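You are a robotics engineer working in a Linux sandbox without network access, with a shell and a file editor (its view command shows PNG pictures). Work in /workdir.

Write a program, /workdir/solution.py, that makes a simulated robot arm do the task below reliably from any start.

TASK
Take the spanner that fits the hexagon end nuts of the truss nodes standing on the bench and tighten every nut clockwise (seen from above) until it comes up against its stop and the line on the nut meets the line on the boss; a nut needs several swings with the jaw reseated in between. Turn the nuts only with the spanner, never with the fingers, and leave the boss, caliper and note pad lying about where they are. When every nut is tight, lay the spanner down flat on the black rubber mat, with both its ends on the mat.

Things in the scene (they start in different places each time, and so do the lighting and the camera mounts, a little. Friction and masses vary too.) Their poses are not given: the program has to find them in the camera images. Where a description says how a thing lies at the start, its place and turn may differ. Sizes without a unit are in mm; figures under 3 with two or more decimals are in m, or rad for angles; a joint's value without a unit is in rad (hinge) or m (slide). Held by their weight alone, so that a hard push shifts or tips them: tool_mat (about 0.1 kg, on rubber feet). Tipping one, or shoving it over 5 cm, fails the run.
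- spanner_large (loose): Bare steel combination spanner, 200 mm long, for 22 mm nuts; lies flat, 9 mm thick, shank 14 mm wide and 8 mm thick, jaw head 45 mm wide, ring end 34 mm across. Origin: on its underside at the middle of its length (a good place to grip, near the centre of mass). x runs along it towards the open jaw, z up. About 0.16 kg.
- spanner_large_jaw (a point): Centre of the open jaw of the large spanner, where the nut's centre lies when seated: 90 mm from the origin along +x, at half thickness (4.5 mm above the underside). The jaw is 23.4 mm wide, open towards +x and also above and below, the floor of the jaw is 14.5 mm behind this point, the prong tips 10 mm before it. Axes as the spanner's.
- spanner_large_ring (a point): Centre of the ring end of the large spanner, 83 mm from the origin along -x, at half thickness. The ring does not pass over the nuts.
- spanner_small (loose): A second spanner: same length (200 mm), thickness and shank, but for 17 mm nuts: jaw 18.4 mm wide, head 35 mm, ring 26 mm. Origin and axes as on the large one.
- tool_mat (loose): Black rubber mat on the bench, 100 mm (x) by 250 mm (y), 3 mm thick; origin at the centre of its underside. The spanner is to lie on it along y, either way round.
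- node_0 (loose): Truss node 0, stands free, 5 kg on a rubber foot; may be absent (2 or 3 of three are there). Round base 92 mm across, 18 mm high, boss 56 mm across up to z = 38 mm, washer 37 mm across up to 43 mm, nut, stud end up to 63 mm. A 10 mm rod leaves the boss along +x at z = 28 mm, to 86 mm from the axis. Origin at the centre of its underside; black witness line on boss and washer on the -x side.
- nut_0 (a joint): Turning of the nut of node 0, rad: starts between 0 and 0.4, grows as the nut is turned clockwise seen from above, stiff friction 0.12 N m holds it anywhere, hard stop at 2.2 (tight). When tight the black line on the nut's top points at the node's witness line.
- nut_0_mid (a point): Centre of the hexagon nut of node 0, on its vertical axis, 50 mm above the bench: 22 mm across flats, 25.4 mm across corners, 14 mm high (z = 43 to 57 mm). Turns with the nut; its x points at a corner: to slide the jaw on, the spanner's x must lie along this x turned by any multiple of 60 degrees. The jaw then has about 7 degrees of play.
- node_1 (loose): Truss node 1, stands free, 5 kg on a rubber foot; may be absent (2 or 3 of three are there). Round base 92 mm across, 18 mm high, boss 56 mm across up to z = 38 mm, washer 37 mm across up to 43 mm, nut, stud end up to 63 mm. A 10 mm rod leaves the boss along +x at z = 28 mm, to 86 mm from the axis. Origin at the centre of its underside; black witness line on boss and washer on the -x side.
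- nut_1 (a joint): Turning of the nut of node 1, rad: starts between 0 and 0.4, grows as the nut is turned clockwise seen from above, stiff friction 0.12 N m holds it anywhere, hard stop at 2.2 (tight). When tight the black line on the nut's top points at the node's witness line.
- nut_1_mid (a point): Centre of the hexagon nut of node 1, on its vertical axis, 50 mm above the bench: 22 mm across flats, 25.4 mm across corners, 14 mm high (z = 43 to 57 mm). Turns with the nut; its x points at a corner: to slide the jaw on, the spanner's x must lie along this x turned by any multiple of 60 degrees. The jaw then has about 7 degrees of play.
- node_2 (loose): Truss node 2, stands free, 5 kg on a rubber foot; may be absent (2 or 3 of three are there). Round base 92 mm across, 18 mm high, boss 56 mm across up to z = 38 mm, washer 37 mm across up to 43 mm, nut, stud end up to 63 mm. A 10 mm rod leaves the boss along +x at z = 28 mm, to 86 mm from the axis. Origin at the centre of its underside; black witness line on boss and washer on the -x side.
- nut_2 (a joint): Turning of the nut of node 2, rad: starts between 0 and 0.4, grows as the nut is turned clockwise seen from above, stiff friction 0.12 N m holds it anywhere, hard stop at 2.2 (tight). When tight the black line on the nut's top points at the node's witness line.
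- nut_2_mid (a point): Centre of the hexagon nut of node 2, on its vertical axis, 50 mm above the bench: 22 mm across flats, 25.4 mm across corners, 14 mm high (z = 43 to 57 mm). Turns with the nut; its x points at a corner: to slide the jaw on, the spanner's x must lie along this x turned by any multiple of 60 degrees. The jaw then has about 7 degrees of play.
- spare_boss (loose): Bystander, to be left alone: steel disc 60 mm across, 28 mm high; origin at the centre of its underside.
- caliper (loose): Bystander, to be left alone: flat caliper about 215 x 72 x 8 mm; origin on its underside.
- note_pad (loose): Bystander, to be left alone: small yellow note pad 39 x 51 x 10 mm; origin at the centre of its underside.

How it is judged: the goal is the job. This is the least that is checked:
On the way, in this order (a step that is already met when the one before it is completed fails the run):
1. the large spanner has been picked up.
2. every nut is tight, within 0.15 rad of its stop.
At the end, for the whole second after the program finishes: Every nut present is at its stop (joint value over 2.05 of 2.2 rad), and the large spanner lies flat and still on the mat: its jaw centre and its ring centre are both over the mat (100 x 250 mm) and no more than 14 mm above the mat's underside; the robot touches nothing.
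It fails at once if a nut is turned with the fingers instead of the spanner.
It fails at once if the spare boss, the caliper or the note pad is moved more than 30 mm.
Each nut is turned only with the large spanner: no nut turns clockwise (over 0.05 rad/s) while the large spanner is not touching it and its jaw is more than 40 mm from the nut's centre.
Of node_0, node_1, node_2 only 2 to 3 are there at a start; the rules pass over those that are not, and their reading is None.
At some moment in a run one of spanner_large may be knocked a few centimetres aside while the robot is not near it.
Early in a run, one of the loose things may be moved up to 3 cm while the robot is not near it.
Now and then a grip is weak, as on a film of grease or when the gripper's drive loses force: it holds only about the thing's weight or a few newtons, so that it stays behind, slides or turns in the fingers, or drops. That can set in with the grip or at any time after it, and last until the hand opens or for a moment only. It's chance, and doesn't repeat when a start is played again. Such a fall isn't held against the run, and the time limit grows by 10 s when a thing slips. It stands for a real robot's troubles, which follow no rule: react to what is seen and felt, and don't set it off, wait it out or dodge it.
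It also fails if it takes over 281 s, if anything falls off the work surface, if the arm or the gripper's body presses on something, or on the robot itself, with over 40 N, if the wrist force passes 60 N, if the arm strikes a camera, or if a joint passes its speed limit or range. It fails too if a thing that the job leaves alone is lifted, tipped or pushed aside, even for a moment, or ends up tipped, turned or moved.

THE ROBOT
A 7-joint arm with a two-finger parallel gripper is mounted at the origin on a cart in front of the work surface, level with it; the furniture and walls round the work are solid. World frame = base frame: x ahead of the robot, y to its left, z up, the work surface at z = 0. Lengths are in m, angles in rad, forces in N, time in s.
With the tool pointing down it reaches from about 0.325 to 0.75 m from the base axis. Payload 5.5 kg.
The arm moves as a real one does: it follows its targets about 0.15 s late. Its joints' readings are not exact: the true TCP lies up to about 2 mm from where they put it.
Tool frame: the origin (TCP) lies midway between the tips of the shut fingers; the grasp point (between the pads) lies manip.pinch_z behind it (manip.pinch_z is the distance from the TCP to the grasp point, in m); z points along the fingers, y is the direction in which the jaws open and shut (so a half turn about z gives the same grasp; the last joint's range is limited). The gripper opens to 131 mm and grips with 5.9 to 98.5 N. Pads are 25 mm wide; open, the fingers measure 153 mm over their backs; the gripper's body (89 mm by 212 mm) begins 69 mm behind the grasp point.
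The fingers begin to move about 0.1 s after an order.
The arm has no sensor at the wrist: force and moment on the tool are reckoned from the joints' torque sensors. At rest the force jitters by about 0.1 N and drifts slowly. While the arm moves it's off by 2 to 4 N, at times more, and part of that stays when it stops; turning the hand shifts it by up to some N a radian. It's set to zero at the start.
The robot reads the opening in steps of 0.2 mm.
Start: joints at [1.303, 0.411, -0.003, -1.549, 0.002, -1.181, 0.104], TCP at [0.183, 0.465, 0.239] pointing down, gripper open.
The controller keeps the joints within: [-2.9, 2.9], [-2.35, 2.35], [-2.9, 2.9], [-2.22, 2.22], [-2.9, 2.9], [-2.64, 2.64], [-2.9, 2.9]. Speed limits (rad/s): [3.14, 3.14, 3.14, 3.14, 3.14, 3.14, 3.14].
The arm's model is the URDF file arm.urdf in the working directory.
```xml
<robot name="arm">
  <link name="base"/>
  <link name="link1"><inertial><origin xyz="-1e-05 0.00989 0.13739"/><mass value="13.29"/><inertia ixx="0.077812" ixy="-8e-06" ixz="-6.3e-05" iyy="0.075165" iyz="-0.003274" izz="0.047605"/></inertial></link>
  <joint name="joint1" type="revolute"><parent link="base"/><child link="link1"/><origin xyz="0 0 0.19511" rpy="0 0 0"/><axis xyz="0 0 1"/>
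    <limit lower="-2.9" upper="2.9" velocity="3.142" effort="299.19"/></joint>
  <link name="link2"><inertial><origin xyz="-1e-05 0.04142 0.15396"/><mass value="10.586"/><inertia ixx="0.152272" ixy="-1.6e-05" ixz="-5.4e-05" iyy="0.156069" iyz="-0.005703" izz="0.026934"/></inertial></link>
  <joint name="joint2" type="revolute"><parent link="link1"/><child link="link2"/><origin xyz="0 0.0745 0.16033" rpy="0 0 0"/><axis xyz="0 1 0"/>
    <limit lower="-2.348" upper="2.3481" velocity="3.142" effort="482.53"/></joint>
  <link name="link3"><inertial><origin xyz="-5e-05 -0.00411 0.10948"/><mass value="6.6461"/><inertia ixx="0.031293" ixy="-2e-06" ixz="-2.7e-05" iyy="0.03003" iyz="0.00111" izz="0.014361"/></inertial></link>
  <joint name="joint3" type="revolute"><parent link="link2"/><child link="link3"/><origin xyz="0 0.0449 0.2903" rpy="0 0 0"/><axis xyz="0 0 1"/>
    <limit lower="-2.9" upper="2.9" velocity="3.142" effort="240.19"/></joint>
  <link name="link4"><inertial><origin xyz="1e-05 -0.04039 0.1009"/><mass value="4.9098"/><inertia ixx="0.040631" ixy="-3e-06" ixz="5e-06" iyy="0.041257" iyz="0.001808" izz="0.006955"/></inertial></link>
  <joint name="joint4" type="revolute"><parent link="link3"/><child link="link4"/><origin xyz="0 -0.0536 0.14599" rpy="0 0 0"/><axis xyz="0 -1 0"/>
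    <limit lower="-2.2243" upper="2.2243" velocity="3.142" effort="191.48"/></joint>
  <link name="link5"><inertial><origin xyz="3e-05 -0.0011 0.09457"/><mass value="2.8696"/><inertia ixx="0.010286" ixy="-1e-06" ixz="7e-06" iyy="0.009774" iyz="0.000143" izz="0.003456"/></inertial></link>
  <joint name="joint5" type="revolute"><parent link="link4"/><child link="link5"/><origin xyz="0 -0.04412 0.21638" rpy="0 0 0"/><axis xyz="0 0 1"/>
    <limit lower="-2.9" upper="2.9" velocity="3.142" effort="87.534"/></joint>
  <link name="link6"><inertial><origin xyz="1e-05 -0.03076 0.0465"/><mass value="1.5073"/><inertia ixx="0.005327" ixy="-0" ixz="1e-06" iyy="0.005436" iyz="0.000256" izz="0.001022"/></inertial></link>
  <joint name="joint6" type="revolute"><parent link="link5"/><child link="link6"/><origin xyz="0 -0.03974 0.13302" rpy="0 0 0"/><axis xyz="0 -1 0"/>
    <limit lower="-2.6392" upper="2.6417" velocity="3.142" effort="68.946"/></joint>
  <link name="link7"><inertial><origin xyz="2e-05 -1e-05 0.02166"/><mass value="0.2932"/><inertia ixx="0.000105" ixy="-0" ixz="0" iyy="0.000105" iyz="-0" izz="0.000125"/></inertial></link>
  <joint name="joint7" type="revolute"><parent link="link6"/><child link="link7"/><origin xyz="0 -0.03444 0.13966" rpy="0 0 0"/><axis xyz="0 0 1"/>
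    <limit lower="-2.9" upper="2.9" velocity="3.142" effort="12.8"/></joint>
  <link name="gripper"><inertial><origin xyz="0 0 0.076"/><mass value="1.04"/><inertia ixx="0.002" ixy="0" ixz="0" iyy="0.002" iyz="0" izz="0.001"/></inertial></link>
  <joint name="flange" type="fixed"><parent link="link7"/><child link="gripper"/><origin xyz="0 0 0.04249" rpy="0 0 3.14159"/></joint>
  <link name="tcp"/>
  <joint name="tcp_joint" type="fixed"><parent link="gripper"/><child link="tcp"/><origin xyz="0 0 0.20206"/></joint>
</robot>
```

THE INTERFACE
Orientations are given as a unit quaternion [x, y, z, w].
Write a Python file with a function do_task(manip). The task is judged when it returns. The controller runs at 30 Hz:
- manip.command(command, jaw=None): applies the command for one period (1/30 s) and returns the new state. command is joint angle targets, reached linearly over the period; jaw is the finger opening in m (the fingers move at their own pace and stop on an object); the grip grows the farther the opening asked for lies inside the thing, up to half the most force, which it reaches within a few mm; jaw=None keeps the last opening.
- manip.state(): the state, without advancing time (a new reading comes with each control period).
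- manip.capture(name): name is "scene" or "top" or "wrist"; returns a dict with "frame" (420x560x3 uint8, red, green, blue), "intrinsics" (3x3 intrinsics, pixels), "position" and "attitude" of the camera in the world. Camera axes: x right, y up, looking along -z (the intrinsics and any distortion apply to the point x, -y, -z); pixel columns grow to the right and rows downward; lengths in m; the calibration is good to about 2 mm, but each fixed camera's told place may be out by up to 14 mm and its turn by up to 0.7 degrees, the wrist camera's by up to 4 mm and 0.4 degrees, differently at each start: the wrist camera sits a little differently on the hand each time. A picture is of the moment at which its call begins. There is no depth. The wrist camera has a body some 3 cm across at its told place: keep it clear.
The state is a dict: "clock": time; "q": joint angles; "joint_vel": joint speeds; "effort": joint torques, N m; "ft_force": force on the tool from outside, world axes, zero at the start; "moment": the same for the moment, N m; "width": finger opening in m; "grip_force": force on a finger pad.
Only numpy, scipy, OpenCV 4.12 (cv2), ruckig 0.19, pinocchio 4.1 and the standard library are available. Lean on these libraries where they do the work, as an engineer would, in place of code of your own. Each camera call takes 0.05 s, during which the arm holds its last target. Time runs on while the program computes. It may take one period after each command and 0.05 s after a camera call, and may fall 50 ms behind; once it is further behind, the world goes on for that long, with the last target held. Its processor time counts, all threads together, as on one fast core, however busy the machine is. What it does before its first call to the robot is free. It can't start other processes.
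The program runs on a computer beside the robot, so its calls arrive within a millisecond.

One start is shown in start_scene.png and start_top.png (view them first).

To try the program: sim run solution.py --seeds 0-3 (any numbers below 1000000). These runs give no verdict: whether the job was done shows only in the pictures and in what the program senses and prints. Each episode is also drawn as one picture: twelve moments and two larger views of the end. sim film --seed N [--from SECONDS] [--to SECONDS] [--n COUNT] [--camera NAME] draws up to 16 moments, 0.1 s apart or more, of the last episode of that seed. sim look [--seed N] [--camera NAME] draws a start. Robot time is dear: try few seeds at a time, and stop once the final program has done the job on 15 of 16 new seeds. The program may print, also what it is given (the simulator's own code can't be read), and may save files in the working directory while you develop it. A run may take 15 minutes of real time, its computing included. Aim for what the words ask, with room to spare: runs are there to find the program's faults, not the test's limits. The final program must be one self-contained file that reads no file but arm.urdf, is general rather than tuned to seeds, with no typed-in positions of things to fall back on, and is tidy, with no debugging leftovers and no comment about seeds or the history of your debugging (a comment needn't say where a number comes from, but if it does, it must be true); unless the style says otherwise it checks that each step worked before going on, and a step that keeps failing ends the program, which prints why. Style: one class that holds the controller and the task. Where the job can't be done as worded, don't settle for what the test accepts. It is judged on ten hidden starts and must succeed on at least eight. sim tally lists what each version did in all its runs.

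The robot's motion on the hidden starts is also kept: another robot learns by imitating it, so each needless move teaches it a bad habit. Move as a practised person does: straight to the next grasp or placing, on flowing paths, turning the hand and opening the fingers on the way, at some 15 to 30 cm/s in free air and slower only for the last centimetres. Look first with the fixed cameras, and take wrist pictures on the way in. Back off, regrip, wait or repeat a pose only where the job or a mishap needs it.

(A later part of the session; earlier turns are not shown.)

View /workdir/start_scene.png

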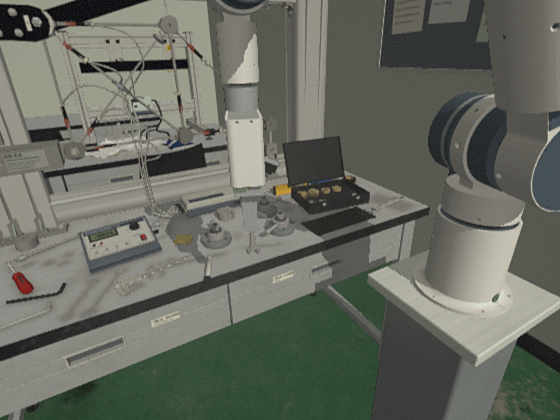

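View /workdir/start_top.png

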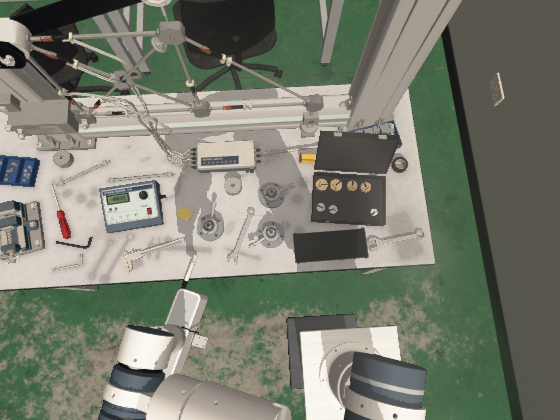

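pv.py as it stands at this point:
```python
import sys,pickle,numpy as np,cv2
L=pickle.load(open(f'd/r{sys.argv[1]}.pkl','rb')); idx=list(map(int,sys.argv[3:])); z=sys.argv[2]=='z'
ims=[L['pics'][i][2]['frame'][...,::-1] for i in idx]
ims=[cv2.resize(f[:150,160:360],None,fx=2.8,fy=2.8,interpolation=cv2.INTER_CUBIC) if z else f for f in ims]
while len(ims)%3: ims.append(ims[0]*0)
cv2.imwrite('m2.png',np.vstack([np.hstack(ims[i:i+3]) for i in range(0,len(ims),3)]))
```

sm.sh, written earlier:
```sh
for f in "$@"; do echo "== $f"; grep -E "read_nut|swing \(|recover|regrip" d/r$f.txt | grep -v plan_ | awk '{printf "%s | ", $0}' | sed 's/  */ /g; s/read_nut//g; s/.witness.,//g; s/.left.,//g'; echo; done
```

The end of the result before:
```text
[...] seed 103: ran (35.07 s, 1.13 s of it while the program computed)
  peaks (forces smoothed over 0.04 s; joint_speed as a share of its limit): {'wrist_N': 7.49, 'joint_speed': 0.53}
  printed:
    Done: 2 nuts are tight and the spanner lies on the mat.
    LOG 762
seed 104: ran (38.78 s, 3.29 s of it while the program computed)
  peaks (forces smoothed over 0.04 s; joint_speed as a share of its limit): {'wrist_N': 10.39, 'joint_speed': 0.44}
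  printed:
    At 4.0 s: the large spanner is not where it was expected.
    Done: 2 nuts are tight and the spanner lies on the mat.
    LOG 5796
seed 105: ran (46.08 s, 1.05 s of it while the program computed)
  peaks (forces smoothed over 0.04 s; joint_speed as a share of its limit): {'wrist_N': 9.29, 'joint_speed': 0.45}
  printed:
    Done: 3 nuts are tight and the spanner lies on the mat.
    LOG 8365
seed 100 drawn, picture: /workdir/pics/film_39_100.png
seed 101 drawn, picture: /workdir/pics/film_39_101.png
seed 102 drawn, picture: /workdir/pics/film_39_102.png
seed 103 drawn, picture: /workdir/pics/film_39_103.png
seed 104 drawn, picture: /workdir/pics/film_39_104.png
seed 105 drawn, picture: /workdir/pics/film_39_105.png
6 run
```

```bash
cd /workdir; head -42 d/r5796.txt | sed 's/array//; s/  */ /g'; awk '$1>29 && $1<40' d/r6425.txt | grep -E "pic|read"; sh sm.sh 6425 5715 4610 762 5796 8365; grep -h search_nodes d/r*.txt | awk '{$1="";$2="";print}' | tr '\n' ' '; grep -h -B1 "read_nut False" d/r*.txt | grep fit_; python pv.py 5796 f 1 2 3 4 5 6
```

View /workdir/m2.png

```text
 0.00 pic 0 wrist
 0.00 pic 1 top
 0.00 search_nodes [0.43, 0.38, 0.23, 0.22, 0.21]
 0.00 pick_up
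 2.73 pic 2 wrist
 2.81 fit_spanner (([425.69, 279.38, 99.14, 8.57, 0. ]), 0.57)
 2.84 fit_spanner (([333.39, 268.67, 97.03, 9.58, 0. ]), 0.38)
 2.88 fit_spanner (([343.75, 321.72, 98.48, 11.35, 0. ]), 0.25)
 2.91 fit_spanner (([338.67, 208.23, 94.13, 9.2 , 0. ]), 0.38)
 2.91 locate_spanner 0.22
 3.19 fit_spanner (([425.69, 279.38, 99.14, 8.57, 0. ]), 0.57)
 3.23 fit_spanner (([334.94, 266.34, 92.35, -2.36, 0. ]), 0.46)
 3.26 fit_spanner (([324.87, 361.13, 93.47, 9.23, 0. ]), 0.35)
 3.29 fit_spanner (([338. , 217.17, 93.49, 8.41, 0. ]), 0.37)
 3.29 locate_spanner 0.22
 3.91 fit_spanner (([425.69, 279.38, 99.14, 8.57, 0. ]), 0.57)
 3.94 fit_spanner (([334.42, 356.26, 269.07, 10.44, 0. ]), 0.38)
 3.98 fit_spanner (([335.88, 413.35, 267.99, 10.9 , 0. ]), 0.37)
 4.01 fit_spanner (([334.94, 266.34, 92.35, -2.36, 0. ]), 0.46)
 4.01 locate_spanner 0.22
 4.01 recover
 4.28 pick_up
 6.21 pic 3 top
 8.56 pic 4 wrist
 8.64 fit_spanner (([425.39, 279.51, 98.96, 9.17, 0. ]), 0.57)
 8.68 fit_spanner (([344.86, 323.39, 99.18, 10.83, 0. ]), 0.26)
 8.71 fit_spanner (([333. , 269.67, 96.89, 9.43, 0. ]), 0.37)
 8.74 fit_spanner (([338.64, 209.19, 93.98, 8.88, 0. ]), 0.38)
 8.74 locate_spanner 0.22
 8.97 fit_spanner (([425.39, 279.51, 98.96, 9.17, 0. ]), 0.57)
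 9.01 fit_spanner (([335.54, 267.9 , 92.34, 2.94, 0. ]), 0.46)
 9.04 fit_spanner (([326.09, 337.53, 92.72, 10.02, 0. ]), 0.39)
 9.07 fit_spanner (([338.78, 209.28, 94.04, 8.73, 0. ]), 0.37)
 9.07 locate_spanner 0.22
 9.64 fit_spanner (([425.39, 279.51, 98.96, 9.17, 0. ]), 0.57)
 9.68 fit_spanner (([335.39, 356.96, 268.37, 8.44, 0. ]), 0.39)
 9.71 fit_spanner (([335.91, 414.8 , 268.18, 12.32, 0. ]), 0.42)
 9.74 fit_spanner (([335.54, 267.9 , 92.34, 2.94, 0. ]), 0.46)
 9.74 locate_spanner 0.22
 9.74 search_nodes [0.41]
 9.78 fit_nut (([576.29, 371.03]), 31.8, 0.6)
 9.78 read_nut False
 30.23 pic 14 wrist
 30.34    read_nut False
 30.51 pic 15 wrist
 30.62    read_nut (0, 'left', 114.6, 'witness', 157.2, False)
 31.29 pic 16 wrist
 31.29    read_nut (0, 'left', 114.2, 'witness', 157.2, False)
 35.58 pic 17 wrist
 35.58    read_nut (0, 'left', 55.4, 'witness', 157.2, False)
 37.56 pic 18 wrist
 37.67    read_nut (0, 'left', 52.1, 'witness', 159.6, True)
 38.34 pic 19 wrist
 38.34    read_nut (0, 'left', 52.8, 'witness', 159.6, True)
== 6425
 3.38  False | 3.41  False | 7.12  False | 8.24  (2,  111.2,  159.6, True) | 9.51  (2,  111.2,  158.5, True) | 11.59 swing (False, 'lead', 15.9) | 13.46  (2,  72.0,  159.3, True) | 16.94 swing (True, 'lead', 21.9) | 17.74  (2,  1.0,  158.5, True) | 19.98  (1,  112.3,  -161.1, True) | 20.74  (1,  111.1,  -161.1, True) | 23.23 swing (False, 'lead', 16.0) | 25.09  (1,  50.8,  -159.8, True) | 28.18 swing (True, 'lead', 21.9) | 28.98  (1,  0.0,  -159.8, True) | 30.34  False | 30.62  (0,  114.6,  157.2, False) | 31.29  (0,  114.2,  157.2, False) | 33.71 swing (False, 'lead', 16.0) | 35.58  (0,  55.4,  157.2, False) | 36.36 recover | 37.67  (0,  52.1,  159.6, True) | 38.34  (0,  52.8,  159.6, True) | 41.42 swing (True, 'lead', 22.0) | 42.23  (0,  0.4,  159.6, True) | 
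== 5715
 7.72  False | 8.53  (0,  114.7,  -98.1, True) | 9.20  (0,  115.0,  -98.2, True) | 11.58 swing (False, 'lead', 16.2) | 13.45  (0,  55.7,  -98.2, True) | 16.53 swing (True, 'lead', 22.2) | 17.33  (0,  0.1,  -97.9, True) | 19.37  (1,  105.3,  -99.9, True) | 20.07  (1,  105.4,  -99.9, True) | 22.28 swing (False, 'lead', 16.3) | 24.15  (1,  57.7,  -100.0, True) | 27.40 swing (True, 'lead', 22.4) | 28.20  (1,  0.0,  -99.7, True) | 
== 4610
 2.69  (1,  107.9,  -67.2, True) | 5.97  (1,  107.6,  -67.2, True) | 6.64  (1,  108.9,  -68.6, True) | 9.03 swing (False, 'lead', 15.8) | 10.09  (1,  51.2,  -67.2, True) | 13.31 swing (True, 'lead', 21.9) | 14.11  (1,  0.0,  -67.2, True) | 15.78  (2,  113.2,  102.4, True) | 17.01  (2,  112.9,  102.7, True) | 19.39 swing (False, 'lead', 15.9) | 21.26  (2,  55.0,  102.7, True) | 24.48 swing (True, 'lead', 21.9) | 25.27  (2,  0.5,  102.5, True) | 26.98  (0,  104.8,  97.8, True) | 28.21  (0,  104.9,  97.5, True) | 30.43 swing (False, 'lead', 15.9) | 32.29  (0,  56.5,  97.5, True) | 35.51 swing (True, 'lead', 22.0) | 36.31  (0,  0.2,  97.5, True) | 
== 762
 8.77  (1,  118.3,  105.9, True) | 9.63  (1,  118.4,  105.9, True) | 12.02 swing (False, 'lead', 15.7) | 13.88  (1,  59.8,  105.9, True) | 17.13 swing (True, 'lead', 21.7) | 17.93  (1,  0.5,  105.9, True) | 19.20  False | 20.02  (0,  115.3,  87.4, True) | 20.72  (0,  115.0,  87.3, True) | 23.10 swing (False, 'lead', 16.0) | 24.97  (0,  56.7,  87.3, True) | 28.18 swing (True, 'lead', 22.0) | 28.98  (0,  0.6,  87.1, True) | 
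== 5796
 4.01 recover | 9.78  False | 12.99  (1,  108.5,  169.7, True) | 14.12  (1,  108.7,  169.7, True) | 16.34 swing (False, 'lead', 16.2) | 18.21  (1,  58.0,  169.7, True) | 21.36 swing (True, 'lead', 22.2) | 22.16  (1,  0.1,  169.7, True) | 24.29  (0,  120.3,  161.2, True) | 25.02  (0,  120.6,  161.2, True) | 27.41 swing (False, 'lead', 16.2) | 29.27  (0,  60.3,  161.2, True) | 32.42 swing (True, 'lead', 22.1) | 33.23  (0,  0.4,  161.2, True) | 
== 8365
 2.70  (2,  114.6,  -10.8, False) | 6.08  (0,  117.8,  -77.8, True) | 7.25  (0,  119.4,  -77.9, True) | 9.57 swing (False, 'lead', 16.3) | 11.43  (0,  69.1,  -77.8, True) | 14.72 swing (True, 'lead', 22.2) | 15.52  (0,  0.0,  -77.8, True) | 16.65  (2,  119.7,  -16.1, True) | 17.52  (2,  119.6,  -17.2, True) | 20.00 swing (False, 'lead', 16.2) | 21.87  (2,  59.4,  -16.8, True) | 24.98 swing (True, 'lead', 22.4) | 25.78  (2,  0.5,  -17.1, True) | 27.78  (1,  114.6,  167.4, False) | 29.12  (1,  118.1,  164.1, True) | 30.80 swing (False, 'lead', 15.9) | 32.67  (1,  97.9,  163.4, True) | 34.95 swing (False, 'lead', 16.0) | 36.82  (1,  47.6,  164.6, True) | 39.80 swing (True, 'lead', 22.0) | 40.60  (1,  0.0,  164.6, True) | 
  [0.43, 0.42, 0.38, 0.2, 0.2]   [0.48]   [0.51]   [0.44]   [0.49]   [0.51, 0.48, 0.21, 0.21, 0.21]   [0.47]   [0.53]   [0.51]   [0.43, 0.38, 0.23, 0.22, 0.21]   [0.41]   [0.45]   [0.41]   [0.42, 0.38, 0.37, 0.19, 0.18]   [0.4]   [0.31]   [0.29]   [0.46]   [0.48]   [0.38]   [0.43]   [0.43]   [0.5, 0.49, 0.26, 0.21, 0.21]   [0.44]   [0.32]   [0.51]   [0.4, 0.37, 0.36, 0.27, 0.21]   [0.42]   [0.46]   [0.38]   [0.32]   7.72     fit_nut (array([468.15, 418.65]), 10.1, 0.58)
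  9.78     fit_nut (array([576.29, 371.03]), 31.8, 0.6)
  3.38     fit_nut (array([547.46, 168.46]), 24.9, 0.5)
  3.41     fit_nut (array([563.43, 296.05]), -8.2, 0.27)
  7.12     fit_nut (array([544.74, 437.81]), 24.5, 0.38)
 30.34     fit_nut (array([545.86, 169.35]), 26.6, 0.65)
 19.20     fit_nut (array([500.21, 444.02]), 16.8, 0.62)
```

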